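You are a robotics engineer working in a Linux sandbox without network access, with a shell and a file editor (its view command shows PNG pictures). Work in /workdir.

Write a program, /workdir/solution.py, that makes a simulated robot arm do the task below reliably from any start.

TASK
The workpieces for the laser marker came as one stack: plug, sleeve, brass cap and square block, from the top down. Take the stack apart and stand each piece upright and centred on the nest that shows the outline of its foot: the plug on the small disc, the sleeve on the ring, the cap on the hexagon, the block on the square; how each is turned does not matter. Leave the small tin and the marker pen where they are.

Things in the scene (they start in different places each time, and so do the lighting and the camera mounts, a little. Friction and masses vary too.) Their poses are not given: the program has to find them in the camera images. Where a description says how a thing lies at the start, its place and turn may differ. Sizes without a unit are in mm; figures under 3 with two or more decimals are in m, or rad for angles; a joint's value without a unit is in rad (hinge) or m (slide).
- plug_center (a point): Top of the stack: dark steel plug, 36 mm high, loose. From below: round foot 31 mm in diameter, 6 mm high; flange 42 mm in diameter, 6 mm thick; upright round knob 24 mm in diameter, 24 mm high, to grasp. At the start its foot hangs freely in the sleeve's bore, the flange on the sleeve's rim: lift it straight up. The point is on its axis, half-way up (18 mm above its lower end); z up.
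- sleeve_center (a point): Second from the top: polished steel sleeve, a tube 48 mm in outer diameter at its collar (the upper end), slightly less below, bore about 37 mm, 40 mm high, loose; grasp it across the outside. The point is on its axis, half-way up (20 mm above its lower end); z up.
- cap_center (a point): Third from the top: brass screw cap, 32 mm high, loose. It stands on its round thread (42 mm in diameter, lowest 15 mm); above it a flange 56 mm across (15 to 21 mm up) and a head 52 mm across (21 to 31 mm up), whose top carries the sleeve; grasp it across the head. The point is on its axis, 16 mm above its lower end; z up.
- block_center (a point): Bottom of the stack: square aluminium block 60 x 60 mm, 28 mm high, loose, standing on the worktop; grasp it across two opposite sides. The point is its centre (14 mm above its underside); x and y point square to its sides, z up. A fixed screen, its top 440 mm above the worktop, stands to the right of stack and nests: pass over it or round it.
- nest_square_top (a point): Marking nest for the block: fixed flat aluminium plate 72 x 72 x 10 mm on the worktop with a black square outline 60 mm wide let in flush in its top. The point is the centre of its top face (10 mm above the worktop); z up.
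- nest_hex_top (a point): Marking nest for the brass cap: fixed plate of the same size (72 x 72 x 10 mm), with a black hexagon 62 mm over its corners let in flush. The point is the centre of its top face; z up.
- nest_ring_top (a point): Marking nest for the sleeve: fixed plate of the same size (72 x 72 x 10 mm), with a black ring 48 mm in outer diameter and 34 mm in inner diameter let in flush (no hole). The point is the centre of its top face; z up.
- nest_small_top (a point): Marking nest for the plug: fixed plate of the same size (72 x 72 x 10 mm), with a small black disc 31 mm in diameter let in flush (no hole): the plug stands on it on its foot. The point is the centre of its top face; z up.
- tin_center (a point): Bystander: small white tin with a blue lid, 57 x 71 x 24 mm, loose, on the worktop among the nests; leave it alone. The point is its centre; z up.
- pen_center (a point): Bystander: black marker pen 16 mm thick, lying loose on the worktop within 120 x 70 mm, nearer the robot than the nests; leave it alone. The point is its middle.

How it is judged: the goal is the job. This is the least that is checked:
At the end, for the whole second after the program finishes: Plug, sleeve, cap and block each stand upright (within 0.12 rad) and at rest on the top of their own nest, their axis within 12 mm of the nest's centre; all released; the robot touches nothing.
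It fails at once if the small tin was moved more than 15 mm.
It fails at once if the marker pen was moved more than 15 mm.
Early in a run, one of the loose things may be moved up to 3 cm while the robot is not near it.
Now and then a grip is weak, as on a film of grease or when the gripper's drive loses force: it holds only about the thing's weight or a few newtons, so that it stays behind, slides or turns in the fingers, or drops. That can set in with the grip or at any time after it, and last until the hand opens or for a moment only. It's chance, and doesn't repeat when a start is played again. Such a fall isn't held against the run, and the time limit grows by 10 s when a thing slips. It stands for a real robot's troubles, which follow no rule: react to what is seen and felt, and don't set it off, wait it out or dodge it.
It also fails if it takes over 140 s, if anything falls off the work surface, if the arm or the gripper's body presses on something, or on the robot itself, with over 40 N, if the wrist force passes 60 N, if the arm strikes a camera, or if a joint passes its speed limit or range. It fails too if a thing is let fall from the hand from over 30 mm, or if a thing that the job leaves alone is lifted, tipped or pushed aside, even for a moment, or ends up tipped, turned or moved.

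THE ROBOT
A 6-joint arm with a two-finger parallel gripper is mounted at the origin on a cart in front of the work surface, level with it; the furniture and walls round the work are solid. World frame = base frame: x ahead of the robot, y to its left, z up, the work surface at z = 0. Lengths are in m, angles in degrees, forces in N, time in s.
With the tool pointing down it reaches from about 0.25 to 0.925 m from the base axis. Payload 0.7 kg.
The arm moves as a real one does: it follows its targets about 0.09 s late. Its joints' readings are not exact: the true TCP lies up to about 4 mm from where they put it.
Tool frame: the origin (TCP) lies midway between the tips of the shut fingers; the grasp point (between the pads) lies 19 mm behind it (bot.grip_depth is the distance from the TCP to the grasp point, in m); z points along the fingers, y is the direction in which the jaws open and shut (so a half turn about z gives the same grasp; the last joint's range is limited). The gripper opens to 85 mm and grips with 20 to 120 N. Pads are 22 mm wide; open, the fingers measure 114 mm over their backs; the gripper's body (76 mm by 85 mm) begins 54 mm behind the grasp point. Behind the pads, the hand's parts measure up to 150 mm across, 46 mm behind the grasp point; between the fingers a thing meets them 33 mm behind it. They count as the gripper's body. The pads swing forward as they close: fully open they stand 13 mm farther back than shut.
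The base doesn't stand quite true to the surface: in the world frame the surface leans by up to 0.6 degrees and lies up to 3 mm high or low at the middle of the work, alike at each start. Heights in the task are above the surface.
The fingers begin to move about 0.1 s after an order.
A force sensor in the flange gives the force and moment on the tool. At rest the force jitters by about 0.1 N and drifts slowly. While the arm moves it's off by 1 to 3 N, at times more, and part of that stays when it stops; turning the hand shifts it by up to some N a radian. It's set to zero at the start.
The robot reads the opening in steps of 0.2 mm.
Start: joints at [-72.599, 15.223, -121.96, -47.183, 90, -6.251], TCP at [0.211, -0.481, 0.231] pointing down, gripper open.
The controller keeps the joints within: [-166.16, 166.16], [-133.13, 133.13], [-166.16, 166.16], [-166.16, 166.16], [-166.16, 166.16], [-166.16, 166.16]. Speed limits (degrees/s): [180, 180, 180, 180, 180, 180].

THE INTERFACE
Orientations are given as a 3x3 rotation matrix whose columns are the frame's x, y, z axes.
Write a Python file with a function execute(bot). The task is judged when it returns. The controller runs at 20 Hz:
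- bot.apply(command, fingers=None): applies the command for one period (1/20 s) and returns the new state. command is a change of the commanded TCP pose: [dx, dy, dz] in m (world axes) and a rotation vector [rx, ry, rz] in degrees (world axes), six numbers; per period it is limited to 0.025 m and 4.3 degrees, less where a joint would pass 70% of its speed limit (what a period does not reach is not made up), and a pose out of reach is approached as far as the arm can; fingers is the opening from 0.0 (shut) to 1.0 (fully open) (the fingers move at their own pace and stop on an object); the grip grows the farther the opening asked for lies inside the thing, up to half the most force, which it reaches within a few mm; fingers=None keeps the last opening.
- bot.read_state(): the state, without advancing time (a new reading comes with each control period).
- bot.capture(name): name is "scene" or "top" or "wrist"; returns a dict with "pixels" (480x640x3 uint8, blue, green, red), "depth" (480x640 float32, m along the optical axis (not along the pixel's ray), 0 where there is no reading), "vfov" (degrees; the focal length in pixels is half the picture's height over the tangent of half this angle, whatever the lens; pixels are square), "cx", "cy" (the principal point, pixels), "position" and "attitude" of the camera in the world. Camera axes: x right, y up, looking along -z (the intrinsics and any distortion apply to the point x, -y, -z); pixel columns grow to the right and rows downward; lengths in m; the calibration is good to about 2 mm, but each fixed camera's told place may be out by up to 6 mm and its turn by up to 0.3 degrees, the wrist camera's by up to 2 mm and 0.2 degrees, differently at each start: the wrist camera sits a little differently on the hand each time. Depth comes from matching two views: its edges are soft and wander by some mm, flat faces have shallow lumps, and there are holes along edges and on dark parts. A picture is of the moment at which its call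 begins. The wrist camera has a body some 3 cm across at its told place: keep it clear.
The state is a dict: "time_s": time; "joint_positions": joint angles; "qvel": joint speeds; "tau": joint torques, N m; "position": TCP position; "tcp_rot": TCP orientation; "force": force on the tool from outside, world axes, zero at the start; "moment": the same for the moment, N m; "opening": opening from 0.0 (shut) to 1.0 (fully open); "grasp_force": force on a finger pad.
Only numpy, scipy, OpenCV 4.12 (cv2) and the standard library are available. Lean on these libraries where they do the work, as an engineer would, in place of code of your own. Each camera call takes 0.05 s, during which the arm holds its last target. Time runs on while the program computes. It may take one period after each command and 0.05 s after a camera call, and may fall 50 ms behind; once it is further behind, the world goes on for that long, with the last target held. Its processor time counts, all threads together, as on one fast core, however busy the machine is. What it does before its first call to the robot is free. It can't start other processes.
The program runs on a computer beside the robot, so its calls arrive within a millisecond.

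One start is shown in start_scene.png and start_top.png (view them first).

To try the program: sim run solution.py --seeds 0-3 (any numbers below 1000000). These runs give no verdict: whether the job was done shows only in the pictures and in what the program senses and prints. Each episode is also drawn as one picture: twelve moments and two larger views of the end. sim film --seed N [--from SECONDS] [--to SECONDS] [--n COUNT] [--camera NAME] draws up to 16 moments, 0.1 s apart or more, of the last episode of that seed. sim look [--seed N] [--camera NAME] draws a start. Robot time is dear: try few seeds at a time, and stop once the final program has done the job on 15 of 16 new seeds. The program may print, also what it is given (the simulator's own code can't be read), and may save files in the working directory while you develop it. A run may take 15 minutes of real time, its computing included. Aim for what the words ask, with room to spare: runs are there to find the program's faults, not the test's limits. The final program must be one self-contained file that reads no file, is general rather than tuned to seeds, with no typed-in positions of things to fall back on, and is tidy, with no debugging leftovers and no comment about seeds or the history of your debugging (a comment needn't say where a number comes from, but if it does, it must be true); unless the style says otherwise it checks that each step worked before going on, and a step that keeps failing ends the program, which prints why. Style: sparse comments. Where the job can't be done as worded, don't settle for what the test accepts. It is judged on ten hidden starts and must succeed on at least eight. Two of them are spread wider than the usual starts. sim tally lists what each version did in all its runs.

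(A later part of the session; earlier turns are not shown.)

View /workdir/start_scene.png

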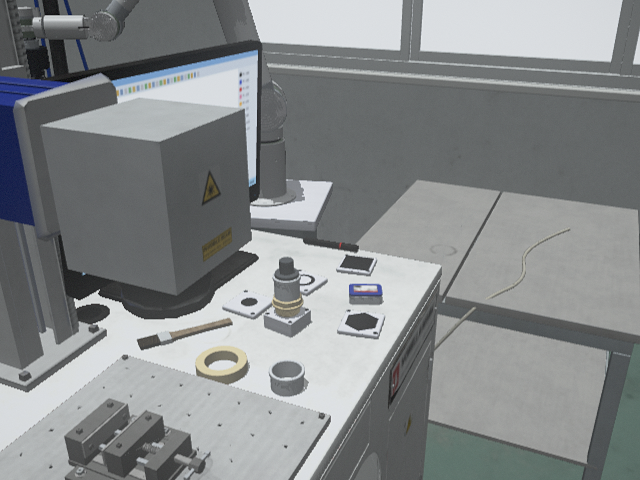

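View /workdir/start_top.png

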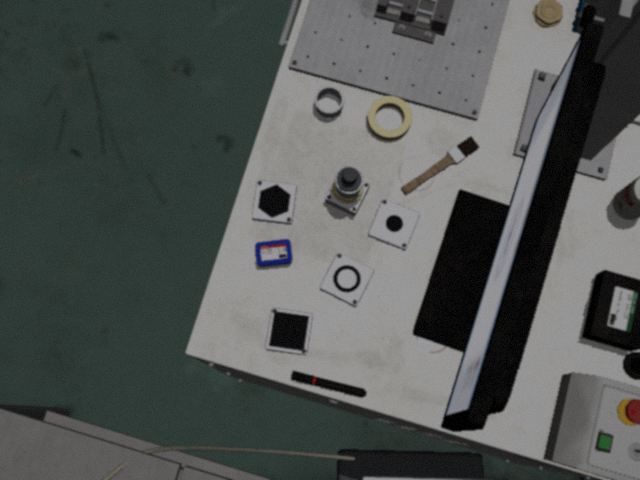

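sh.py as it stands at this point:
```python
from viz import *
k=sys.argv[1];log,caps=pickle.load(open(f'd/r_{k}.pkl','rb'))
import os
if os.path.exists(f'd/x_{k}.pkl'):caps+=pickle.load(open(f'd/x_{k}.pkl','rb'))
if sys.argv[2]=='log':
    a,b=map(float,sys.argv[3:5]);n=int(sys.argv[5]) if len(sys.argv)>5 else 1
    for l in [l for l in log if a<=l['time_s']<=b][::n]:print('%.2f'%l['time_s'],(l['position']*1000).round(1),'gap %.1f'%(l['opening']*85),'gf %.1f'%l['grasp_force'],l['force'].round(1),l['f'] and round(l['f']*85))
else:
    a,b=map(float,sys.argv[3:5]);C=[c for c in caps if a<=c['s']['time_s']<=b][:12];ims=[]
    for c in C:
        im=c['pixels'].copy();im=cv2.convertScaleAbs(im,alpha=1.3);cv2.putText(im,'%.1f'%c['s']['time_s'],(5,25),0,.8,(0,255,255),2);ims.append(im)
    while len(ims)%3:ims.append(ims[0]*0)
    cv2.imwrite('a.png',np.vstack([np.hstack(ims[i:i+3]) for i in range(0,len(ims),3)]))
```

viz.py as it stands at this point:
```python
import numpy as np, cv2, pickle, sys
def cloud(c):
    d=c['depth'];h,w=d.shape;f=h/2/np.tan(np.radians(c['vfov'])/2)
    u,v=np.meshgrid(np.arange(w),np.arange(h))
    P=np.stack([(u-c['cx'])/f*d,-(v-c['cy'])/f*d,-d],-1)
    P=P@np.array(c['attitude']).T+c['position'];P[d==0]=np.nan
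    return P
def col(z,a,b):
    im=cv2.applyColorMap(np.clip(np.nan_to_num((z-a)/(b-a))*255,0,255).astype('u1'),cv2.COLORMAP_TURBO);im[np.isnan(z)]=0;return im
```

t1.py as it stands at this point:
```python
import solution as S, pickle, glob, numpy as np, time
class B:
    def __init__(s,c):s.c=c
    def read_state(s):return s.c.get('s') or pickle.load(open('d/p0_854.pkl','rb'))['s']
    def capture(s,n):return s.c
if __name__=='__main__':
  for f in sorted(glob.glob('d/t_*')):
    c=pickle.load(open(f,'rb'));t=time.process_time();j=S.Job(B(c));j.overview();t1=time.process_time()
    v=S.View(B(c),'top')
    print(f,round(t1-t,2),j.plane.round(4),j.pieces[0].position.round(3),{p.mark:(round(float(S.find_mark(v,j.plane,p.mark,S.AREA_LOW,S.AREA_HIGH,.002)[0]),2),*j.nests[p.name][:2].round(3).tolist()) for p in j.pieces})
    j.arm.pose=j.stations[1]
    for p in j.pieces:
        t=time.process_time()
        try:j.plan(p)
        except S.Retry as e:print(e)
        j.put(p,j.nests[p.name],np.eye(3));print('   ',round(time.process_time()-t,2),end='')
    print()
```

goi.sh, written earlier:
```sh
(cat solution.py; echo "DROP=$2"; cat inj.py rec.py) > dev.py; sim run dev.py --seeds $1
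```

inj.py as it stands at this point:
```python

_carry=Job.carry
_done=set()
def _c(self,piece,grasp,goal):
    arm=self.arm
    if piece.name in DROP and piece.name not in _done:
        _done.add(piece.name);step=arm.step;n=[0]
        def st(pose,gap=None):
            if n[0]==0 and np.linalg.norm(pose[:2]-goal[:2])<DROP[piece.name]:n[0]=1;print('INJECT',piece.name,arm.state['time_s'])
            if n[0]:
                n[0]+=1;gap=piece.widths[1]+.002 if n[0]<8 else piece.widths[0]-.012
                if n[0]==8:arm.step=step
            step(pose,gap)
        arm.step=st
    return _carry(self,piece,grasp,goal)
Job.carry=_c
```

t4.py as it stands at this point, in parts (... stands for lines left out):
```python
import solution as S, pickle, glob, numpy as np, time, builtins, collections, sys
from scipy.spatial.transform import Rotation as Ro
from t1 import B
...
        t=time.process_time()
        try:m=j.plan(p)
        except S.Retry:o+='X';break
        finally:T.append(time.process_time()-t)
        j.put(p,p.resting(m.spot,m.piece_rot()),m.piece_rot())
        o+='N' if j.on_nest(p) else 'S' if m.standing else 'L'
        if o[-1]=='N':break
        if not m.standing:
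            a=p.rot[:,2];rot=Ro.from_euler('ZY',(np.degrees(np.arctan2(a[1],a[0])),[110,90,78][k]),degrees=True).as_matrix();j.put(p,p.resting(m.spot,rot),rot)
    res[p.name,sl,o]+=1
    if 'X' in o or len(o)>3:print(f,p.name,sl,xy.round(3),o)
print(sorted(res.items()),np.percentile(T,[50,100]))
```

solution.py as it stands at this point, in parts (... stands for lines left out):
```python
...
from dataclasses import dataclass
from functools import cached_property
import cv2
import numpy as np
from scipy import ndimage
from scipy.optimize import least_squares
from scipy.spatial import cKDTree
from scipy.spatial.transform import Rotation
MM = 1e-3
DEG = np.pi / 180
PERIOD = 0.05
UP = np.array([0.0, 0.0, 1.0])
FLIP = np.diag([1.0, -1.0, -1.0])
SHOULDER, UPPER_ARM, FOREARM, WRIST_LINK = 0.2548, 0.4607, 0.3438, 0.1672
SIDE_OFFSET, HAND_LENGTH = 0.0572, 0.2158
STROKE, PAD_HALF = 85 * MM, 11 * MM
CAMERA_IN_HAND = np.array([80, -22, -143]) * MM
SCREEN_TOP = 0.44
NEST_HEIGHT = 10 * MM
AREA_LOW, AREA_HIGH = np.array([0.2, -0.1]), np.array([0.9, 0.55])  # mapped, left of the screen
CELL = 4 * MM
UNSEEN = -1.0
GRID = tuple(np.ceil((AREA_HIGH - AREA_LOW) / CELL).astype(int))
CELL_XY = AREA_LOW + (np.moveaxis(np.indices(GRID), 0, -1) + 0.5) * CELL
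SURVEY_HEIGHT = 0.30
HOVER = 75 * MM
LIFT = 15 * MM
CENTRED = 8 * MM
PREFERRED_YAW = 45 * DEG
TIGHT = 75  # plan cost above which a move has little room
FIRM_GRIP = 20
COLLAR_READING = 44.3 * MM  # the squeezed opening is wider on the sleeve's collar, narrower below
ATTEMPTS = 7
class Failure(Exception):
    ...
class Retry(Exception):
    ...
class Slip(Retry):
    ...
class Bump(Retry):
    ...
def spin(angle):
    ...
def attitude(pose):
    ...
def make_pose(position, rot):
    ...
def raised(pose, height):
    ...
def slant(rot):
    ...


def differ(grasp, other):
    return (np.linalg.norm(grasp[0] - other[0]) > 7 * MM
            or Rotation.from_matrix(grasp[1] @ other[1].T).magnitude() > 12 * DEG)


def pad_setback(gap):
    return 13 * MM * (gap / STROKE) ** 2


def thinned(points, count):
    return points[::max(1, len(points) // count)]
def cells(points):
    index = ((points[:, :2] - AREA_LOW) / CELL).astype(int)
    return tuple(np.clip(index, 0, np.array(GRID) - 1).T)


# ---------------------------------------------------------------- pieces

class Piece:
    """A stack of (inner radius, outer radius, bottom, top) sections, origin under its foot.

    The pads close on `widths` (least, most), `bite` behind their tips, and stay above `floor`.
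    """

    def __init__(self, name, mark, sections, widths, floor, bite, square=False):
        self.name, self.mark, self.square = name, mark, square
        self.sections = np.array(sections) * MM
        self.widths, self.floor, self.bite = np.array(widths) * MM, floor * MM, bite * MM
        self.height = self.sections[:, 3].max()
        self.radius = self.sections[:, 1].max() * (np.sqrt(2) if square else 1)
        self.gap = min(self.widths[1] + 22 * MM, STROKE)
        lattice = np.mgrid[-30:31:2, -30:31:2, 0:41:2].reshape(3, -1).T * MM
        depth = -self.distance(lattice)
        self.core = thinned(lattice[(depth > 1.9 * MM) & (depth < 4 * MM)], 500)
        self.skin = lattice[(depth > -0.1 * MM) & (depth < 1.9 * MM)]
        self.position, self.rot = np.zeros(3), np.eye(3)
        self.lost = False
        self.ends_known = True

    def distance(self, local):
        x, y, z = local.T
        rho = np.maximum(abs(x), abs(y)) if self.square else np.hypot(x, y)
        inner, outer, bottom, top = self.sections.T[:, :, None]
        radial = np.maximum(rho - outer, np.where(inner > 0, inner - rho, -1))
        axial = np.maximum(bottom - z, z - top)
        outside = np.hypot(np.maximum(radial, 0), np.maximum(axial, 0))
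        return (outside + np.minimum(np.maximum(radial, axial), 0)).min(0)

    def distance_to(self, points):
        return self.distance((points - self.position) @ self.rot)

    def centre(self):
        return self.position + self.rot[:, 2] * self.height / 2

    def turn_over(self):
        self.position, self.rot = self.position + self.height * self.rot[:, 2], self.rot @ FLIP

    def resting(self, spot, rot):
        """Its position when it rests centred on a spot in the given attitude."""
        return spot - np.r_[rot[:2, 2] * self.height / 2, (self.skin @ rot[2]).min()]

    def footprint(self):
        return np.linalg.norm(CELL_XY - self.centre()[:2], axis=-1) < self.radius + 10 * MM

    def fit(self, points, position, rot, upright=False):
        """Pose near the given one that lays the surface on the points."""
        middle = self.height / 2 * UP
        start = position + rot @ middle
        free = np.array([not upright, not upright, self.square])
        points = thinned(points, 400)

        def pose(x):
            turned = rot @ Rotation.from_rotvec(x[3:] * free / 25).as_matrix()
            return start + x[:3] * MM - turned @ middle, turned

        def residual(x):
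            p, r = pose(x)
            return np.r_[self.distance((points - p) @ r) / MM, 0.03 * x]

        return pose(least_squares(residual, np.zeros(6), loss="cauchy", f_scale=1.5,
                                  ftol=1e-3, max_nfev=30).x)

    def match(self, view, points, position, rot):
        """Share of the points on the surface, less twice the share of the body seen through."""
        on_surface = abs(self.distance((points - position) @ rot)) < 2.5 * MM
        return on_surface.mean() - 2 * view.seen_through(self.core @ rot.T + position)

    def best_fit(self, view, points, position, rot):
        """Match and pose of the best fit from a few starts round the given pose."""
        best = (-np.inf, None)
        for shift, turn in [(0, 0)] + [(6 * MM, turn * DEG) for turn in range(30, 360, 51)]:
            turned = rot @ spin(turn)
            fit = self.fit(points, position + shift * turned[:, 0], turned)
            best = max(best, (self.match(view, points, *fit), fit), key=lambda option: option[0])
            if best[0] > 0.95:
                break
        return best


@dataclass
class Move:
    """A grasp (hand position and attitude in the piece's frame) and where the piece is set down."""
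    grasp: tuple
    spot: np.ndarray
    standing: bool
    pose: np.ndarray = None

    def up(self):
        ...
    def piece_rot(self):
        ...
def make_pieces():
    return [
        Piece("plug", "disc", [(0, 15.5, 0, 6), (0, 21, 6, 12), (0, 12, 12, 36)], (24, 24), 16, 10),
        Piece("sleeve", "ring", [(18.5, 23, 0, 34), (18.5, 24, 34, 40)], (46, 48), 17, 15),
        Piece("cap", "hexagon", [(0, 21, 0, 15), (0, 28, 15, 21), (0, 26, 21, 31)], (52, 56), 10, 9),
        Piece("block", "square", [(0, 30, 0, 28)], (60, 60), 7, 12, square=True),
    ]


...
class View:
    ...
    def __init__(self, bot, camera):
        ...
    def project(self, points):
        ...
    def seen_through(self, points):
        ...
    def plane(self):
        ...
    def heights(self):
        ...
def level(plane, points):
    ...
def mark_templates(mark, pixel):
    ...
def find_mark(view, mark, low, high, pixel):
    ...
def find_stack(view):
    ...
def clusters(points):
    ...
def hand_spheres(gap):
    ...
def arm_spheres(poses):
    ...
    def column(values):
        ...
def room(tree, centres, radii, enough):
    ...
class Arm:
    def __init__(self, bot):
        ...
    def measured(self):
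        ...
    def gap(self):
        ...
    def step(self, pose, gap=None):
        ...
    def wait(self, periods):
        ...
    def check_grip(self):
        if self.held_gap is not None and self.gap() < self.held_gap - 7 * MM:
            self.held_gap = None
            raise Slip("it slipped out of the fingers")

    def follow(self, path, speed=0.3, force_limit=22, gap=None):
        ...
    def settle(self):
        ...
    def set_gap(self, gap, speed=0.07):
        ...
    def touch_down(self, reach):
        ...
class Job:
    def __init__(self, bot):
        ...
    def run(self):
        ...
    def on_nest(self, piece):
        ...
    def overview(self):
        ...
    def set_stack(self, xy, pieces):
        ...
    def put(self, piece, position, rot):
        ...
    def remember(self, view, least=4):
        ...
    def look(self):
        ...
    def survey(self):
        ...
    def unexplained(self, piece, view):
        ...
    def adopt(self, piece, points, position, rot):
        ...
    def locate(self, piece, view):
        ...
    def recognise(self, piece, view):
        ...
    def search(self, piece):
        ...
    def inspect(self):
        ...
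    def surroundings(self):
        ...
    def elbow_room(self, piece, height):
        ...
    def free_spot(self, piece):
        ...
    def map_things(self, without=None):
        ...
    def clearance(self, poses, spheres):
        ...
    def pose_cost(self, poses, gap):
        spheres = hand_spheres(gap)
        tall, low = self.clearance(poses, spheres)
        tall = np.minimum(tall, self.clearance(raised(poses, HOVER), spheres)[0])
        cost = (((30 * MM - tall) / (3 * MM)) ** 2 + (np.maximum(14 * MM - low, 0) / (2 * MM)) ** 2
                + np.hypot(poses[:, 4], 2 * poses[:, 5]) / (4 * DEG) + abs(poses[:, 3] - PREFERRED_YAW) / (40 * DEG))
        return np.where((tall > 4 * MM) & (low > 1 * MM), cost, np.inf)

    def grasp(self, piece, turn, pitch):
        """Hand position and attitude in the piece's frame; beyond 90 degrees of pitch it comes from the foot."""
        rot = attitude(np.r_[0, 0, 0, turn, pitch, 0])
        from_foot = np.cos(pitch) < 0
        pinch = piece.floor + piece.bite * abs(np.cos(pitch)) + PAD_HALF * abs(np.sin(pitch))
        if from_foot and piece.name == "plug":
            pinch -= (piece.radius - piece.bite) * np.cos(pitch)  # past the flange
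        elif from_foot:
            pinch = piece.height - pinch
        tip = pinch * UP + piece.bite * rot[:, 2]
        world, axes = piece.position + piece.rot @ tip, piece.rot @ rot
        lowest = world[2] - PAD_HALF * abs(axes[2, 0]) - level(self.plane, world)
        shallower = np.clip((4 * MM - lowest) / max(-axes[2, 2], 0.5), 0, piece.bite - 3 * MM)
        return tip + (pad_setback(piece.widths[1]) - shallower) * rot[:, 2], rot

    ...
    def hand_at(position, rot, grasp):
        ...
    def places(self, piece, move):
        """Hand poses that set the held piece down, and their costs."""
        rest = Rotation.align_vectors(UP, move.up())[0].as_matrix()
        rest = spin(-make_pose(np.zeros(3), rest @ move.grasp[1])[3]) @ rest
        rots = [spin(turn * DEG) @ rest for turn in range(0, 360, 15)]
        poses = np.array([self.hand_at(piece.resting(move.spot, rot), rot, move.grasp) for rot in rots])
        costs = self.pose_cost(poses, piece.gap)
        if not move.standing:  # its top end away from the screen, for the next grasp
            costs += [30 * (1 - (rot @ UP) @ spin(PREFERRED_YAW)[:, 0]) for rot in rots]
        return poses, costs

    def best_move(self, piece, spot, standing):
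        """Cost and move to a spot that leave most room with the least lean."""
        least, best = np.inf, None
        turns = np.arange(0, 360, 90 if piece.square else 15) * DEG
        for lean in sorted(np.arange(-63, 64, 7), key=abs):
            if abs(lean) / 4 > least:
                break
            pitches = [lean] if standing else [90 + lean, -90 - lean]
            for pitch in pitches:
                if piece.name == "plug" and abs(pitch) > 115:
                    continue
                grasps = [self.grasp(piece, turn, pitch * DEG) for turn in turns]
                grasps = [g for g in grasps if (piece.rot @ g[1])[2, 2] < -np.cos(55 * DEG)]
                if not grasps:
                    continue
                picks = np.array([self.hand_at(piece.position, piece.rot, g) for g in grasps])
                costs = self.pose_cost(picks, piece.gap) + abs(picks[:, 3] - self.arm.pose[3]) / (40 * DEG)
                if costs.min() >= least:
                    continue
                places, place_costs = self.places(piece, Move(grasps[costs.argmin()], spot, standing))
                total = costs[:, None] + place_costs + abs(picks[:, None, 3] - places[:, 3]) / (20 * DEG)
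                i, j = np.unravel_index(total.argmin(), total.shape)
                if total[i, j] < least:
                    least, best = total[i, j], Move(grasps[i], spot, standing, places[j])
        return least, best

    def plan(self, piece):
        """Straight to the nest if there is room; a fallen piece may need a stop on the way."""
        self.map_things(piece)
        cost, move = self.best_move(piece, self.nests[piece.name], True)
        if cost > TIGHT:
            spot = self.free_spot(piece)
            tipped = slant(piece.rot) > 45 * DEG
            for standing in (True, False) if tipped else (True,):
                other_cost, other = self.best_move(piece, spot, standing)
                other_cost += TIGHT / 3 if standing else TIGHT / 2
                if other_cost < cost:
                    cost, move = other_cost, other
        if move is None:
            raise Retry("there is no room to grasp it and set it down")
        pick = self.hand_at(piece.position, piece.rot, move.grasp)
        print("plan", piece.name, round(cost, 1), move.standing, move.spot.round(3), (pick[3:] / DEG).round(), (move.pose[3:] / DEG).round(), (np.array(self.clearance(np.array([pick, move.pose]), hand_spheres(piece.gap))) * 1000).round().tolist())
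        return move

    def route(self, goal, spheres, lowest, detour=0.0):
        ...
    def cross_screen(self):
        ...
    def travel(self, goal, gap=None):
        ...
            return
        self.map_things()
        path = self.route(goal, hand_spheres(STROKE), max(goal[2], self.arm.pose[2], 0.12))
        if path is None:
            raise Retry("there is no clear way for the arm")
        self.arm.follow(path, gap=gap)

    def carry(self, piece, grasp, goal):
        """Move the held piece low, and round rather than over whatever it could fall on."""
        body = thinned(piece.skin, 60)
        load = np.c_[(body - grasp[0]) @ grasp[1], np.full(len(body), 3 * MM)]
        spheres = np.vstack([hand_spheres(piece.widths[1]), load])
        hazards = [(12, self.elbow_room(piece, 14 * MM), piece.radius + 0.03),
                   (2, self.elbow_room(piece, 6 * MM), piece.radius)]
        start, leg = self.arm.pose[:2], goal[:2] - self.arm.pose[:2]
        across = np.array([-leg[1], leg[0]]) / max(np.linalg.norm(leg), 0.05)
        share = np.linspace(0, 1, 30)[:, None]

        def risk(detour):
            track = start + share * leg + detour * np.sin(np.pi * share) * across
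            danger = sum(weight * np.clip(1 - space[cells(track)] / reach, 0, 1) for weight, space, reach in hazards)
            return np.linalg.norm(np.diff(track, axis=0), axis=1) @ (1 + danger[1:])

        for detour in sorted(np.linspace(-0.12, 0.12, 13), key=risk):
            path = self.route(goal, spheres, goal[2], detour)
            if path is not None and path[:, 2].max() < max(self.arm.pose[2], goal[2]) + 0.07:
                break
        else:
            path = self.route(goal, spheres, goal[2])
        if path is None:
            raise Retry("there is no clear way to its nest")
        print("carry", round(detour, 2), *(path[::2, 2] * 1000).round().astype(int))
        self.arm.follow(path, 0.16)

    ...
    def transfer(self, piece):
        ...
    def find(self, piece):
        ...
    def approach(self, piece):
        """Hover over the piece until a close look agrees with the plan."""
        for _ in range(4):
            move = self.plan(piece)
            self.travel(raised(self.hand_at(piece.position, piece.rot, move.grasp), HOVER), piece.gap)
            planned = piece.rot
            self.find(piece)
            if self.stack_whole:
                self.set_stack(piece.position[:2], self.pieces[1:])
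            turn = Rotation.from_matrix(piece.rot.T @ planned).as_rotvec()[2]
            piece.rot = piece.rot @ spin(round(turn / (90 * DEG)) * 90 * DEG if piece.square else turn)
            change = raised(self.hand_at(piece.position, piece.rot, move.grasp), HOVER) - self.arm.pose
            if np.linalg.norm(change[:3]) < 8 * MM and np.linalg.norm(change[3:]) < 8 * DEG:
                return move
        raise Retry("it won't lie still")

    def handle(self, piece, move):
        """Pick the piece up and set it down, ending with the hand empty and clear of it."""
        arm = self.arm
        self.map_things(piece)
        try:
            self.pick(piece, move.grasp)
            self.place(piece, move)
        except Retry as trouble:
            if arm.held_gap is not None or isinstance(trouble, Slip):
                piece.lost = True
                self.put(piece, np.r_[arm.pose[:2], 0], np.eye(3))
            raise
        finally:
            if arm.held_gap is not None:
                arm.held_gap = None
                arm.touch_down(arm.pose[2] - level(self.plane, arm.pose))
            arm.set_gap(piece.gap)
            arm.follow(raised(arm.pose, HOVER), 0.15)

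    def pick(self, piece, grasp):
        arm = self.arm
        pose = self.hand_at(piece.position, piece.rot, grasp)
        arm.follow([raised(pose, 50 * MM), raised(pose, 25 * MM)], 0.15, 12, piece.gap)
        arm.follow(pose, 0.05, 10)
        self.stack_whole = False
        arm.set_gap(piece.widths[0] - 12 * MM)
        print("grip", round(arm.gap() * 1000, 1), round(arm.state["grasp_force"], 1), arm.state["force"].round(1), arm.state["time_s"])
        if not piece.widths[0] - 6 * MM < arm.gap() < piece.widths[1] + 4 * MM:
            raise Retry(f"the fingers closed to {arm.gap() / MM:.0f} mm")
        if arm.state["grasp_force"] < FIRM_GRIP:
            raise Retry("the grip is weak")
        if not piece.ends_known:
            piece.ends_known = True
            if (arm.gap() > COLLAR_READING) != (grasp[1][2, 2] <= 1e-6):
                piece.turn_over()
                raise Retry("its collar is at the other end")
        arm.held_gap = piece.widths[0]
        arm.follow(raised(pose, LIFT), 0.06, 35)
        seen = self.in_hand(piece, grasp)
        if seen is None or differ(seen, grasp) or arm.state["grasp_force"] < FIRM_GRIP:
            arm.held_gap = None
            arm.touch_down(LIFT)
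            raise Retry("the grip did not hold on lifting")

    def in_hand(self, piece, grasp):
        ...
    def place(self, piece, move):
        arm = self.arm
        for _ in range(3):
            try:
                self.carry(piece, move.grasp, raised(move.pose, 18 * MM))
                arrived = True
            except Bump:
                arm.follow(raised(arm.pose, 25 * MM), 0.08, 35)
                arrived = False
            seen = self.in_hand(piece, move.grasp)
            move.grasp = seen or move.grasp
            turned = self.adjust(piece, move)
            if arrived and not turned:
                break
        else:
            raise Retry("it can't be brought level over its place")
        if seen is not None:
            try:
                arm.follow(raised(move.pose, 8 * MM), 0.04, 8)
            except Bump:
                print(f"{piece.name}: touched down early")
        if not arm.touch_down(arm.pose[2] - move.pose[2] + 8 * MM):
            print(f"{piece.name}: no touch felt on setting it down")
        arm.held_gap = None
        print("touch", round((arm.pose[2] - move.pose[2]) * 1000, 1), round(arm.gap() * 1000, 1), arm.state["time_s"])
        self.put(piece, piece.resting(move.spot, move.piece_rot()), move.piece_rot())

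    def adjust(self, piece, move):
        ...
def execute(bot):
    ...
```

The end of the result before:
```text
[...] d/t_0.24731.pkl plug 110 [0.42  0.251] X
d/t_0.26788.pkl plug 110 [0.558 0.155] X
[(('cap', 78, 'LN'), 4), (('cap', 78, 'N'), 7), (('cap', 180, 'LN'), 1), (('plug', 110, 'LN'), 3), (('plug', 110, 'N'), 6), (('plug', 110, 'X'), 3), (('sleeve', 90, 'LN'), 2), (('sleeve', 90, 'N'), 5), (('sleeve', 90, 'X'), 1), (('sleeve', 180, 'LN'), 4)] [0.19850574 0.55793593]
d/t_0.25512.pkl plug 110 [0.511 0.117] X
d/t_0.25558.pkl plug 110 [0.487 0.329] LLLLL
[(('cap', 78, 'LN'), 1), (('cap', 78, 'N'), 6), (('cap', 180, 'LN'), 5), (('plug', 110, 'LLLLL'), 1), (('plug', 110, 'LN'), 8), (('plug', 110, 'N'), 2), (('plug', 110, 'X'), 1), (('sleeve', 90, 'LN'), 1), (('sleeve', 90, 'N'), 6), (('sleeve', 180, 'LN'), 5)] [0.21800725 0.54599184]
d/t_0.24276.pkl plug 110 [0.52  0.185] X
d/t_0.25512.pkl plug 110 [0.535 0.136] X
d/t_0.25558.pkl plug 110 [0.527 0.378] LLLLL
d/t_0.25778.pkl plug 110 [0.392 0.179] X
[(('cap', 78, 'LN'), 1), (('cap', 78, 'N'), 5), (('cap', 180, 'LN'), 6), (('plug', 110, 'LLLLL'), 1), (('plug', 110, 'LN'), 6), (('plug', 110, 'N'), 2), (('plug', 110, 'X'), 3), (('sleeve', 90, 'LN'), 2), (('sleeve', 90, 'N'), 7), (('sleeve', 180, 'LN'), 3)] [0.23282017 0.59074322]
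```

```bash
cd /workdir; python3 - <<'E'
s=open('solution.py').read()
def rep(a,b,n=1):
    global s
    assert s.count(a)==n,(a,s.count(a))
    s=s.replace(a,b)
def between(a,b,new):
    global s
    i=s.index(a);j=s.index(b,i);s=s[:i]+new+s[j:]
rep("    The pads close on `widths` (least, most), `bite` behind their tips, and stay above `floor`.\n",
"    The pads meet its axis `bite` behind their tips and stay `floor` from the far end. They close\n    on the first of `widths` when the hand comes from the top, on the second from the foot.\n")
rep("        self.gap = min(self.widths[1] + 22 * MM, STROKE)\n","")
rep("(24, 24), 16","(24, 42), 16");rep("(46, 48), 17","(48, 46), 17");rep("(52, 56), 10","(52, 52), 10")
rep("    standing: bool\n    pose: np.ndarray = None\n","    standing: bool\n    width: float\n    pose: np.ndarray = None\n")
rep("def pad_setback(gap):","def open_for(width):\n    return min(width + 23 * MM, STROKE)\n\n\ndef pad_setback(gap):")
rep("""        if from_foot and piece.name == "plug":
            pinch -= (piece.radius - piece.bite) * np.cos(pitch)  # past the flange
        elif from_foot:
""","""        if np.cos(pitch) < 0:
""")
rep("        from_foot = np.cos(pitch) < 0\n","")
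rep("def grasp(self, piece, turn, pitch):","def grasp(self, piece, turn, pitch, width):")
rep("pad_setback(piece.widths[1])","pad_setback(width)")
rep("costs = self.pose_cost(poses, piece.gap)","costs = self.pose_cost(poses, open_for(move.width))")
rep("""                if piece.name == "plug" and abs(pitch) > 115:
                    continue
                grasps = [self.grasp(piece, turn, pitch * DEG) for""","""                width = piece.widths[int(abs(pitch) > 90)]
                grasps = [self.grasp(piece, turn, pitch * DEG, width) for""")
rep("self.pose_cost(picks, piece.gap)","self.pose_cost(picks, open_for(width))")
rep("spot, standing))","spot, standing, width))");rep("spot, standing, places[j])","spot, standing, width, places[j])")
rep("hand_spheres(piece.gap)","hand_spheres(open_for(move.width))")
rep("""            tipped = slant(piece.rot) > 45 * DEG
            for standing in (True, False) if tipped else (True,):
                other_cost, other = self.best_move(piece, spot, standing)
                other_cost += TIGHT / 3 if standing else TIGHT / 2
""","""            tipped = slant(piece.rot) > 45 * DEG
            for standing in (True, False) if tipped else (True,):
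                other_cost, other = self.best_move(piece, spot, standing)
                other_cost += TIGHT * (1 / 3 if standing else 1 / 2 + 2 * piece.times_laid)
""")
rep("        self.lost = False\n","        self.lost, self.times_laid = False, 0\n")
rep("        arm.held_gap = None\n        print(\"touch\"","        arm.held_gap = None\n        piece.times_laid += not move.standing\n        print(\"touch\"")
rep("HOVER), piece.gap)","HOVER), open_for(move.width))")
rep("arm.set_gap(piece.gap)","arm.set_gap(open_for(move.width))")
rep("self.pick(piece, move.grasp)","self.pick(piece, move)")
rep("    def pick(self, piece, grasp):\n        arm = self.arm\n","    def pick(self, piece, move):\n        arm, grasp = self.arm, move.grasp\n")
rep("0.15, 12, piece.gap)","0.15, 12)")
rep("arm.set_gap(piece.widths[0] - 12 * MM)","arm.set_gap(move.width - 14 * MM)")
rep("if not piece.widths[0] - 6 * MM < arm.gap() < piece.widths[1] + 4 * MM:","if abs(arm.gap() - move.width) > 7 * MM:")
rep("arm.held_gap = piece.widths[0]","arm.held_gap = arm.gap()")
rep("self.held_gap - 7 * MM","self.held_gap - 5 * MM")
rep("(grasp[1][2, 2] <= 1e-6)","(move.width == piece.widths[0])")
rep("def carry(self, piece, grasp, goal):","def carry(self, piece, move, goal):")
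rep("(body - grasp[0]) @ grasp[1]","(body - move.grasp[0]) @ move.grasp[1]")
rep("hand_spheres(piece.widths[1])","hand_spheres(move.width)")
rep("self.carry(piece, move.grasp, ","self.carry(piece, move, ")
open('solution.py','w').write(s)
E
sed -i 's/piece.widths\[1\]+.002/grasp.width+.001/; s/piece.widths\[0\]-.012/grasp.width-.014/' inj.py
sed -i 's/        if not m.standing:/        if not m.standing:\n            p.times_laid+=1/' t4.py
for i in 0 1 2; do OMP_NUM_THREADS=1 python3 t4.py $i & done; wait
sh goi.sh 3-5 "dict(plug=.045,sleeve=.04,cap=.042,block=.05)" > out.txt; cut -c1-170 out.txt
```

```text
d/t_0.24276.pkl sleeve 90 [0.618 0.161] X
d/t_0.24731.pkl plug 110 [0.42  0.251] X
[(('cap', 78, 'LN'), 4), (('cap', 78, 'N'), 7), (('cap', 180, 'LN'), 1), (('plug', 110, 'LN'), 5), (('plug', 110, 'N'), 6), (('plug', 110, 'X'), 1), (('sleeve', 90, 'LN'), 2), (('sleeve', 90, 'N'), 5), (('sleeve', 90, 'X'), 1), (('sleeve', 180, 'LN'), 4)] [0.197758   0.56041167]
d/t_0.25558.pkl plug 110 [0.487 0.329] LLLLL
[(('cap', 78, 'LN'), 1), (('cap', 78, 'N'), 6), (('cap', 180, 'LN'), 5), (('plug', 110, 'LLLLL'), 1), (('plug', 110, 'LN'), 9), (('plug', 110, 'N'), 2), (('sleeve', 90, 'LN'), 1), (('sleeve', 90, 'N'), 6), (('sleeve', 180, 'LN'), 5)] [0.22207672 0.59739108]
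d/t_0.25558.pkl plug 110 [0.527 0.378] LLLLL
d/t_0.25778.pkl plug 110 [0.392 0.179] LLLLL
[(('cap', 78, 'LN'), 1), (('cap', 78, 'N'), 5), (('cap', 180, 'LN'), 6), (('plug', 110, 'LLLLL'), 2), (('plug', 110, 'LN'), 8), (('plug', 110, 'N'), 2), (('sleeve', 90, 'LN'), 2), (('sleeve', 90, 'N'), 7), (('sleeve', 180, 'LN'), 3)] [0.23196297 0.58175941]
seed 3: ran (88.98 s, 3.48 s of it while the program computed)
  peaks (forces smoothed over 0.04 s; joint_speed as a share of its limit): {'wrist_N': 17.7, 'joint_speed': 0.46}
  printed:
    locate block 1788 1.0 [666.3 209.8  -2.5] 0.7
    locate block 949 0.99 [666.1 209.6  -2.6] 0.8
    top error [ 5.  -3.8  2.5] [1, 2, 2, 2] [[0.0, 1.0, -0.0], [-1.0, -0.0, 0.0], [1.0, -1.0, 0.0], [0.0, 0.0, -1.0]]
    plan plug 17.9 True [0.395 0.157 0.009] [45. 35.  0.] [45. 35.  0.] [[30.0, 30.0], [16.0, 20.0]]
    locate plug 5061 1.0 [667.  210.9  92.3] 1.3
    grip 21.6 58.6 [-2.7 -0.3  2.6] 11.6583
    in hand 1427 1.0 [-1.2  0.5 -0.7] [-0.9 -1.7  0.6] 59
    carry 0.04 136 136 136 80 72 48 48 48 48 48 48
    INJECT plug 14.875
    plug: it slipped out of the fingers 17.325
    locate sleeve few 0
    locate cap few 0
    locate block few 56
    recognise plug 1.07 [402.1 156.    7.9] 0.0
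    plan sleeve 3.6 True [0.508 0.218 0.008] [45.  7. -0.] [45.  7. -0.] [[30.0, 30.0], [20.0, 20.0]]
    locate sleeve 5173 1.0 [665.2 209.3  58. ] 0.9
    grip 45.3 60.4 [-3.3 -0.7  5.4] 23.9
    in hand 2338 1.0 [-0.1  0.4 -0.9] [-0.4 -0.5  0.1] 61
    carry 0.0 88 88 88 60 40 40 40
    INJECT sleeve 26.05
    sleeve: it slipped out of the fingers 28.45
    locate plug 894 1.0 [403.3 156.6   8.2] 0.7
    locate cap 3447 0.99 [667.9 209.1  26.1] 0.1
    locate block 1739 0.99 [667.4 210.3  -2.3] 0.4
    recognise sleeve 0.89 [521.9 225.2   9.8] 9.7
    plan sleeve 7.1 True [0.508 0.218 0.008] [ 45.   7. -10.] [45.  7.  0.] [[30.0, 30.0], [18.0, 20.0]]
    locate sleeve 4965 1.0 [519.6 227.7   8.9] 0.6
    plan sleeve 3.6 True [0.508 0.218 0.008] [46.  7.  0.] [45.  7. -0.] [[30.0, 30.0], [20.0, 20.0]]
    locate sleeve 4861 1.0 [520.2 227.3   8.9] 0.7
    grip 44.9 60.4 [-2.9 -0.9  5.7] 35.3417
    in hand 3483 1.0 [-0.2  0.2 -0.9] [ 0.  -0.5 -0. ] 61
    carry 0.0 47 48 40
    in hand 3466 1.0 [-0.2  0.1 -0.9] [-0.1 -0.6  0. ] 61
    touch 1.2 44.9 39.1583
    locate sleeve 4804 1.0 [508.9 218.    8.9] 0.5
    error [0.3 0.2 0.7]
    plan cap 1.5 True [0.534 0.323 0.007] [45.  0.  0.] [45.  0.  0.] [[26.0, 30.0], [16.0, 17.0]]
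    locate cap 7904 1.0 [666.5 208.6  27.5] 0.4
    grip 49.6 60.8 [-4.1 -1.9  7.1] 45.2917
    in hand 2447 1.0 [ 0.5  0.1 -0.7] [-0.2 -0.2  0. ] 62
    carry 0.0 54 54 54 46 30 30 30 30
    INJECT cap 47.525
    in hand 3433 1.0 [ 0.8 -0.3 14.8] [-0.3 -0.3 -0. ] 62
    touch 1.7 48.2 49.9083
    locate cap 7021 1.0 [534.8 322.9   8.5] 0.4
    error [0.3 0.  1.2]
    plan block 7.6 True [0.415 0.396 0.007] [97.  7. -0.] [90.  7.  0.] [[30.0, 30.0], [20.0, 18.0]]
    locate block 14113 1.0 [ 6.666e+02  2.089e+02 -4.000e-01] 0.5
    grip 58.5 65.2 [-2.7 -1.8  2.7] 56.225
    in hand 3284 1.0 [-0.2 -0.  -0.9] [ 0.1 -0.4 -0. ] 38
    carry -0.08 17 18 19 20 45 62 63 63 56 40 34 27
    INJECT block 59.6417
    block: it slipped out of the fingers 62.0917
    locate plug 961 0.99 [403.4 154.5   8.4] 2.8
    locate sleeve 1947 0.98 [510.2 217.6   6.3] 1.2
    locate cap 2551 0.98 [536.8 323.    7. ] 0.1
    recognise block 1.07 [460.3 395.5   4.4] 14.1
    plan block 7.4 True [0.415 0.396 0.007] [-3. 14.  2.] [-0.  0.  0.] [[30.0, 30.0], [20.0, 18.0]]
    locate block 14588 1.0 [459.7 396.1   6.1] 14.1
    grip 58.7 65.2 [-1.6 -0.4  5. ] 68.0583
    in hand 3069 1.0 [ 1.3  0.8 -1.1] [0.  0.5 0. ] 65
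    carry 0.0 31 32 32
    in hand 3059 1.0 [ 1.3  0.  -1.1] [-0.1  0.3  0. ] 65
    touch 1.7 58.7 71.9583
    locate block 13727 1.0 [414.3 394.4   7.6] 0.3
    error [-0.7 -1.   0.7]
    locate plug 803 0.99 [403.4 155.4   8.2] 1.9
    locate sleeve 1022 0.96 [508.2 217.7   6.2] 0.5
    locate cap 2354 0.96 [536.4 322.2   7. ] 1.0
    locate block 3820 0.99 [413.6 394.5   6.5] 0.2
    plan plug 17.9 True [0.395 0.157 0.009] [45. 35.  0.] [45. 35.  0.] [[30.0, 30.0], [20.0, 20.0]]
    locate plug 5307 1.0 [403.2 156.7   9.8] 0.5
    grip 21.6 58.1 [-4.6 -0.7 17.4] 80.2417
    in hand 3015 1.0 [-0.9  0.3 -0.9] [-0.3 -1.1  0.2] 59
    carry 0.0 54 48
    in hand 3029 1.0 [-0.9  0.3 -0.9] [-0.3 -0.9  0.2] 59
    touch 2.2 21.6 83.7917
    locate plug 5235 1.0 [394.3 157.8   9.8] 0.4
    error [-0.6  0.8  1.3]
    locate plug 927 0.99 [394.5 156.1   8. ] 0.9
    locate sleeve 962 0.98 [509.  217.2   6.2] 2.0
    locate cap 2295 0.95 [536.4 322.5   7. ] 0.4
    locate block 3819 0.97 [412.4 393.1   6.6] 0.3
    All four pieces stand on their nests.
    rec 0.25512
seed 4: ran (78.85 s, 3.0 s of it while the program computed)
  peaks (forces smoothed over 0.04 s; joint_speed as a share of its limit): {'wrist_N': 18.36, 'joint_speed': 0.52}
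  printed:
    locate block 1521 0.99 [645.7 220.4  -3.6] 0.6
    locate block 782 0.98 [647.  219.8  -2.8] 1.5
    top error [-0.3  0.8 -1.3] [2, 1, 2, 2] [[-0.0, 2.0, -1.0], [0.0, -1.0, 0.0], [0.0, -0.0, -0.0], [-2.0, 0.0, 0.0]]
    plan plug 0.4 True [0.354 0.325 0.006] [45.  0.  0.] [45.  0.  0.] [[30.0, 30.0], [14.0, 19.0]]
    locate plug 3221 1.0 [645.6 220.   89.9] 0.3
    grip 21.8 58.6 [5.4 0.7 3.2] 11.2917
    in hand 3675 0.98 [ 0.2 -0.4 -0.6] [ 0.8 -0.2 -0. ] 59
    carry 0.04 135 135 127 71 39 39 39 39 39 39 39 39
    INJECT plug 14.825
    in hand 4913 1.0 [ 3.6  0.1 17.6] [-0.1 -0.3  0. ] 59
    touch 0.2 19.3 17.55
    locate plug 2965 1.0 [353.7 326.1   6.3] 0.6
    error [-0.7  1.3 -0.1]
    plan sleeve 0.0 True [0.61  0.33  0.006] [45.  0.  0.] [45.  0.  0.] [[30.0, 30.0], [20.0, 20.0]]
    locate sleeve 3741 1.0 [645.1 219.1  56. ] 0.8
    grip 45.3 60.5 [4.8 0.5 5. ] 24.05
    in hand 2471 0.97 [-0.1  0.4 -0.6] [-0.5 -0.4  0. ] 61
    carry 0.0 85 85 85 69 37 37
    INJECT sleeve 25.9167
    sleeve: it slipped out of the fingers 28.3667
    locate plug 1061 0.99 [354.2 324.8   6.7] 1.3
    locate cap 2282 0.96 [645.6 218.2  25.4] 1.2
    locate block 1367 0.99 [645.5 219.1  -2.8] 0.4
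    recognise sleeve 0.9 [596.7 335.3  30.3] 83.1
    plan sleeve 27.6 True [0.61  0.33  0.006] [137. -27.  -0.] [135.  56.   0.] [[30.0, 30.0], [18.0, 20.0]]
    locate sleeve 5957 0.99 [598.2 336.   24.6] 82.0
    grip 45.1 60.2 [4.8 4.  7.3] 34.9167
    in hand 3070 1.0 [-0.2  0.  -0.7] [ 0.1 -0.2 -0.2] 61
    carry 0.0 37 40 44 47 51 54 54
    in hand 3077 1.0 [ 0.1  0.2 -0.7] [-0.1  0.   0.1] 61
    touch 1.2 45.1 39.6667
    locate sleeve 13469 1.0 [609.9 330.1   8.1] 1.9
    error [-0.7  0.7  1.6]
    plan cap 2.2 True [0.48  0.29  0.007] [45.  0.  0.] [45.  0.  0.] [[30.0, 30.0], [17.0, 15.0]]
    locate cap 7759 0.99 [645.1 217.6  25.7] 0.4
    grip 50.3 60.5 [ 3.7 -0.2 10.3] 46.7417
    in hand 2447 1.0 [ 0.4  0.8 -0.1] [-0.3 -0.2 -0. ] 62
    carry 0.0 54 54 54 46 30 30 30 30
    INJECT cap 49.025
    in hand 3416 1.0 [ 0.3  0.3 -0. ] [-0.3 -0.4  0. ] 62
    touch -1.3 50.0 51.725
    locate cap 7904 1.0 [479.8 290.    7. ] 0.6
    error [-0.2  0.7  0.4]
    plan block 12.9 True [0.502 0.165 0.008] [20. 21.  0.] [30. 21.  0.] [[29.0, 30.0], [20.0, 16.0]]
    locate block 15277 1.0 [645.  220.9  -2.1] 0.3
    grip 58.5 65.6 [ 1.6 -2.  18. ] 57.9667
    in hand 3069 1.0 [-0.1  0.1 -0.4] [-0.2 -0.3  0.1] 65
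    carry 0.02 19 21 23 33 35 37 37
    INJECT block 59.9167
    block: it slipped out of the fingers 62.3667
    locate plug 1455 0.99 [352.7 325.7   6.4] 0.9
    locate sleeve few 77
    locate cap 2667 0.96 [476.8 291.5   6.6] 0.4
    recognise block 1.04 [549.4 160.1   5.1] 12.1
    plan block 16.3 True [0.502 0.165 0.008] [116.  12.   8.] [90. 21.  0.] [[30.0, 30.0], [19.0, 17.0]]
    locate block 14551 0.99 [551.1 159.3   6.1] 11.4
    grip 58.5 65.4 [6.8 4.4 0.7] 69.325
    in hand 3066 1.0 [-0.8  0.1 -0.7] [-0.2 -0.2  0.1] 65
    carry 0.0 34 36 37 30
    in hand 3066 1.0 [-0.8  0.7 -0.7] [-0.1 -0.2  0. ] 65
    touch 1.2 58.5 73.375
    locate block 15266 0.99 [502.1 164.9   8.3] 0.6
    error [0.1 0.  0.7]
    locate plug 1063 0.99 [354.1 324.6   6.5] 1.0
    locate sleeve 464 0.7 [607.9 332.9  10.4] 1.3
    locate cap 1991 0.97 [478.4 288.5   6.9] 1.2
    locate block 2950 0.98 [500.1 165.6   7.5] 0.3
    All four pieces stand on their nests.
    rec 0.26109
seed 5: stopped at 75.13 s: the force at the wrist passed 60 N (75.13 s, 4.9 s of it while the program computed)
  peaks (forces smoothed over 0.04 s; joint_speed as a share of its limit): {'wrist_N': 72.83, 'joint_speed': 0.7}
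  printed:
    locate block 1306 0.99 [673.7 248.   -4.3] 0.8
    locate block 801 0.96 [672.4 246.2  -3.9] 0.9
    top error [ 3.3 -1.  -8.1] [2, 2, 2, 2] [[0.0, -1.0, 0.0], [2.0, 1.0, -0.0], [-1.0, -1.0, 0.0], [-0.0, 3.0, -1.0]]
    plan plug 0.4 True [0.55  0.248 0.006] [45.  0.  0.] [45.  0.  0.] [[30.0, 30.0], [14.0, 19.0]]
    locate plug 3232 1.0 [673.3 247.3  89.6] 0.3
    plan plug 0.0 True [0.55  0.248 0.006] [45.  0.  0.] [45.  0.  0.] [[30.0, 30.0], [15.0, 19.0]]
    locate plug 3080 1.0 [673.6 247.1  89.6] 0.2
    grip 21.8 58.6 [-1.1 -5.4  2.8] 11.1333
    in hand 3644 0.97 [0.1 0.8 0.4] [-0.9  0.3  0. ] 59
    carry 0.0 135 135 127 91 39 39
    INJECT plug 13.2417
    plug: it slipped out of the fingers 15.6917
    locate sleeve 1986 0.99 [673.8 246.7  54.3] 0.7
    locate cap 845 0.99 [674.5 245.   24.4] 2.7
    locate block 1733 0.84 [673.2 246.7  -3.6] 1.2
    recognise plug 0.94 [613.8 275.4  18.3] 110.1
    plan plug 80.0 False [ 0.55   0.338 -0.005] [-49. -14. -15.] [ 45. -35.   0.] [[30.0, 30.0], [6.0, 13.0]]
    locate plug 2286 1.0 [612.3 274.5  19.7] 110.2
    grip 37.8 59.5 [-1.6  1.7  4.4] 22.9
    in hand 2686 0.82 [0.5 0.6 0.8] [ 0.2  1.5 -0.3] 60
    carry -0.12 108 101 45 29 22 23 23 23
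    in hand 3374 1.0 [0.3 0.7 0.3] [ 0.   0.1 -0. ] 60
    touch 0.7 37.8 29.7417
    locate plug 3651 0.43 [541.3 329.1  23.1] 113.1
    recognise plug 0.77 [544.9 332.7  19.6] 110.4
    error [-5.1 -5.3 24.6]
    plan plug 33.2 True [0.55  0.248 0.006] [43. 54. -0.] [-30. -56.  -0.] [[30.0, 30.0], [20.0, 20.0]]
    locate plug 4746 1.0 [545.1 332.   19.9] 110.7
    grip 21.1 59.8 [ 3.6 -0.6  2.3] 36.825
    in hand 3799 1.0 [-0.6  0.6 -0.7] [ 0.2 -0.5  0.3] 60
    carry 0.0 24 28 32 44 56 56 56 58 52
    in hand 3432 1.0 [-0.9  0.4 -0.8] [ 0.  -0.9  0. ] 60
    touch 1.2 21.1 42.275
    locate plug 2609 1.0 [550.  248.    7.2] 0.7
    error [-0.4  0.   1.5]
    plan sleeve 1.9 True [0.451 0.324 0.005] [45.  0.  0.] [45.  0.  0.] [[30.0, 30.0], [20.0, 20.0]]
    locate sleeve 3812 0.99 [672.8 247.1  55.7] 0.3
    grip 45.1 60.5 [-2.2 -6.2  5.3] 49.125
    in hand 2512 0.96 [ 0.4  0.7 -0.6] [-0.3 -0.6  0. ] 61
    carry -0.06 92 92 84 36 36 36 36 36 36 36
    INJECT sleeve 52.075
    in hand 4275 1.0 [ 7.6  1.1 14.1] [-0.5 -0.5  0. ] 61
    touch 0.7 44.4 54.6667
    locate sleeve 3230 1.0 [451.2 323.9   5.9] 0.1
    error [ 0.1 -0.1  0.9]
    plan cap 12.8 True [0.548 0.13  0.007] [60. 21.  0.] [75. 21.  0.] [[30.0, 30.0], [20.0, 20.0]]
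    locate cap 8195 1.0 [673.7 245.4  25.5] 0.5
    grip 49.3 60.3 [-1.2 -4.2 12. ] 61.3417
    in hand 1659 1.0 [ 0.4  0.6 -0.6] [-0.3 -0.5  0.1] 62
    carry 0.0 58 58 58 42 34 34 34 34
    INJECT cap 63.5
    cap: it slipped out of the fingers 65.95
    locate plug 1458 0.97 [547.9 248.5   5.7] 1.4
    locate sleeve 1886 1.0 [450.  325.5   4.3] 0.1
    locate block 3098 1.0 [674.5 248.1  -4.3] 0.7
    locate plug 1197 0.99 [549.3 247.4   5.3] 1.0
    locate sleeve 505 0.99 [449.2 324.7   3.1] 1.8
    locate block 4721 0.96 [673.5 246.6  -4.4] 0.4
    locate plug 1037 0.99 [549.5 247.9   5.7] 0.8
    locate sleeve 1138 0.99 [450.  324.7   3.7] 0.7
    locate block 3680 0.96 [673.5 246.2  -4.2] 0.8
    recognise cap 1.01 [641.6 -86.3 107.6] 82.3
    plan cap 29.2 True [0.548 0.13  0.007] [ 71. -54.   0.] [60. 28.  0.] [[29.0, 30.0], [20.0, 20.0]]
    cap: the hand touched something on its way 74.325
    plan cap 29.0 True [0.548 0.13  0.007] [ 71. -54.   0.] [60. 28.  0.] [[29.0, 30.0], [20.0, 20.0]]
    rec 0.26148
seed 3 drawn, picture: /workdir/pics/film_28_3.png
seed 4 drawn, picture: /workdir/pics/film_28_4.png
seed 5 drawn, picture: /workdir/pics/film_28_5.png
3 run
```

```bash
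cd /workdir; python3 sh.py 0.26148 im 62 76; sim film --seed 5 --from 63.4 --to 66.4 --n 12 --camera top
```

View /workdir/a.png

```text
picture: /workdir/pics/part_3_5.png
```

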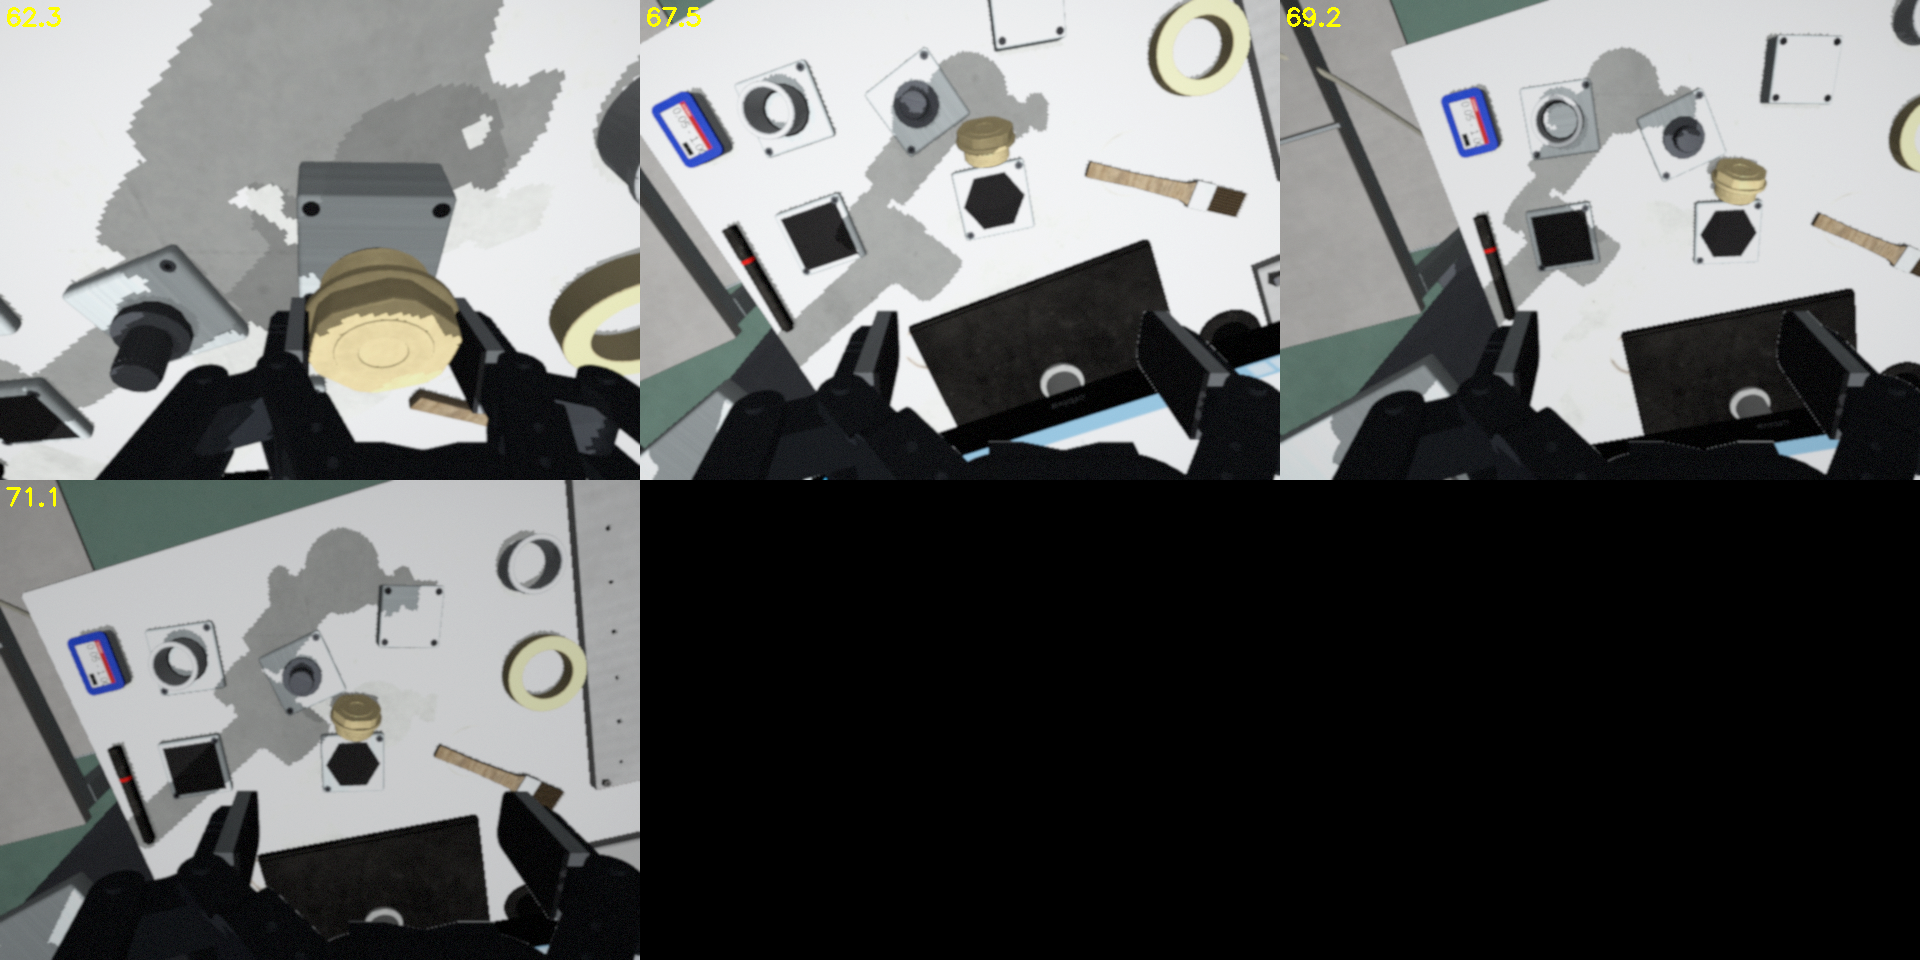

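```bash
cd /workdir; cp d/r_0.26148.pkl d/k5.pkl; cp d/x_0.26148.pkl d/k5x.pkl; cat > t5.py <<'E'
import solution as S, pickle, numpy as np, time,cv2
from viz import col
from t1 import B
log,caps=pickle.load(open('d/k5.pkl','rb'));caps+=pickle.load(open('d/k5x.pkl','rb'))
b=B(caps[0]);j=S.Job(b);j.overview();j.arm.settle=lambda:None
for c in caps[1:4]:b.c=c;v=j.look()
j.plane=v.plane;j.stack_whole=False
P=j.pieces
def at(t):
    b.c=min(caps,key=lambda c:abs(c['s']['time_s']-t));return S.View(b,'wrist')
def dbg(p,v):
    pts=j.unexplained(p,v)
    for m in S.clusters(pts)[:5]:print('  cl',m.sum(),pts[m].mean(0).round(3),np.ptp(pts[m],axis=0).round(3))
    t=time.process_time();r=j.recognise(p,v);print(r,time.process_time()-t)
    return pts
j.put(P[0],np.array([.6138,.2754,.018]),np.eye(3));P[3].rot=S.spin(1.0)
for t in (17.5,31.5): dbg(P[0],at(t))
j.put(P[0],np.array([.55,.248,.006]),np.eye(3));j.put(P[1],np.array([.451,.324,.005]),np.eye(3));j.put(P[2],np.array([.55,.15,0]),np.eye(3))
ims=[]
for t in (67.5,69.2,71.1):
    v=at(t);j.locate(P[3],v);pts=dbg(P[2],v)
    m=np.linalg.norm(pts[:,:2]-[.57,.185],axis=1)<.06;im=np.zeros((480,480,3),'u1');cc=col(pts[m,2:3],0,.055)[:,0]
    for q,k in zip(pts[m],cc):cv2.circle(im,(int(240-(q[1]-.185)*4000),int(240-(q[0]-.57)*4000)),2,k.tolist(),-1)
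    ims.append(im)
cv2.imwrite('a.png',np.hstack(ims))
E
python3 t5.py
```

View /workdir/a.png

```text
  cl 3430 [0.653 0.258 0.045] [0.12  0.061 0.096]
  cl 299 [0.775 0.245 0.025] [0.014 0.024 0.011]
False 0.791729578
  cl 3651 [0.553 0.342 0.026] [0.041 0.04  0.036]
  cl 2628 [0.654 0.26  0.025] [0.056 0.056 0.006]
recognise plug 0.77 [544.9 332.7  19.6] 110.4
True 0.770272367
locate block 3098 1.0 [674.5 248.1  -4.3] 0.7
  cl 2281 [ 0.46  -0.027  0.116] [0.104 0.033 0.064]
  cl 2054 [0.578 0.186 0.035] [0.049 0.047 0.047]
  cl 1205 [ 0.647 -0.086  0.118] [0.045 0.022 0.064]
  cl 231 [ 0.53  -0.047  0.14 ] [0.012 0.005 0.022]
  cl 230 [ 0.486 -0.065  0.04 ] [0.029 0.015 0.024]
False 0.9600183300000005
locate block 4721 0.96 [673.5 246.6  -4.4] 0.4
  cl 1785 [0.576 0.187 0.033] [0.058 0.045 0.046]
  cl 517 [ 0.492 -0.037  0.114] [0.024 0.009 0.065]
  cl 454 [ 0.432 -0.02   0.1  ] [0.066 0.018 0.024]
  cl 293 [0.775 0.244 0.025] [0.013 0.022 0.012]
  cl 226 [ 0.482 -0.065  0.042] [0.034 0.015 0.026]
False 1.0506808770000005
locate block 3680 0.95 [673.5 246.2  -4.2] 0.8
  cl 1643 [0.58  0.188 0.033] [0.051 0.05  0.047]
  cl 184 [0.777 0.245 0.025] [0.013 0.024 0.011]
  cl 127 [ 0.639 -0.085  0.112] [0.019 0.01  0.025]
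recognise cap 1.01 [641.6 -86.3 107.6] 82.3
True 0.8458225640000006
```

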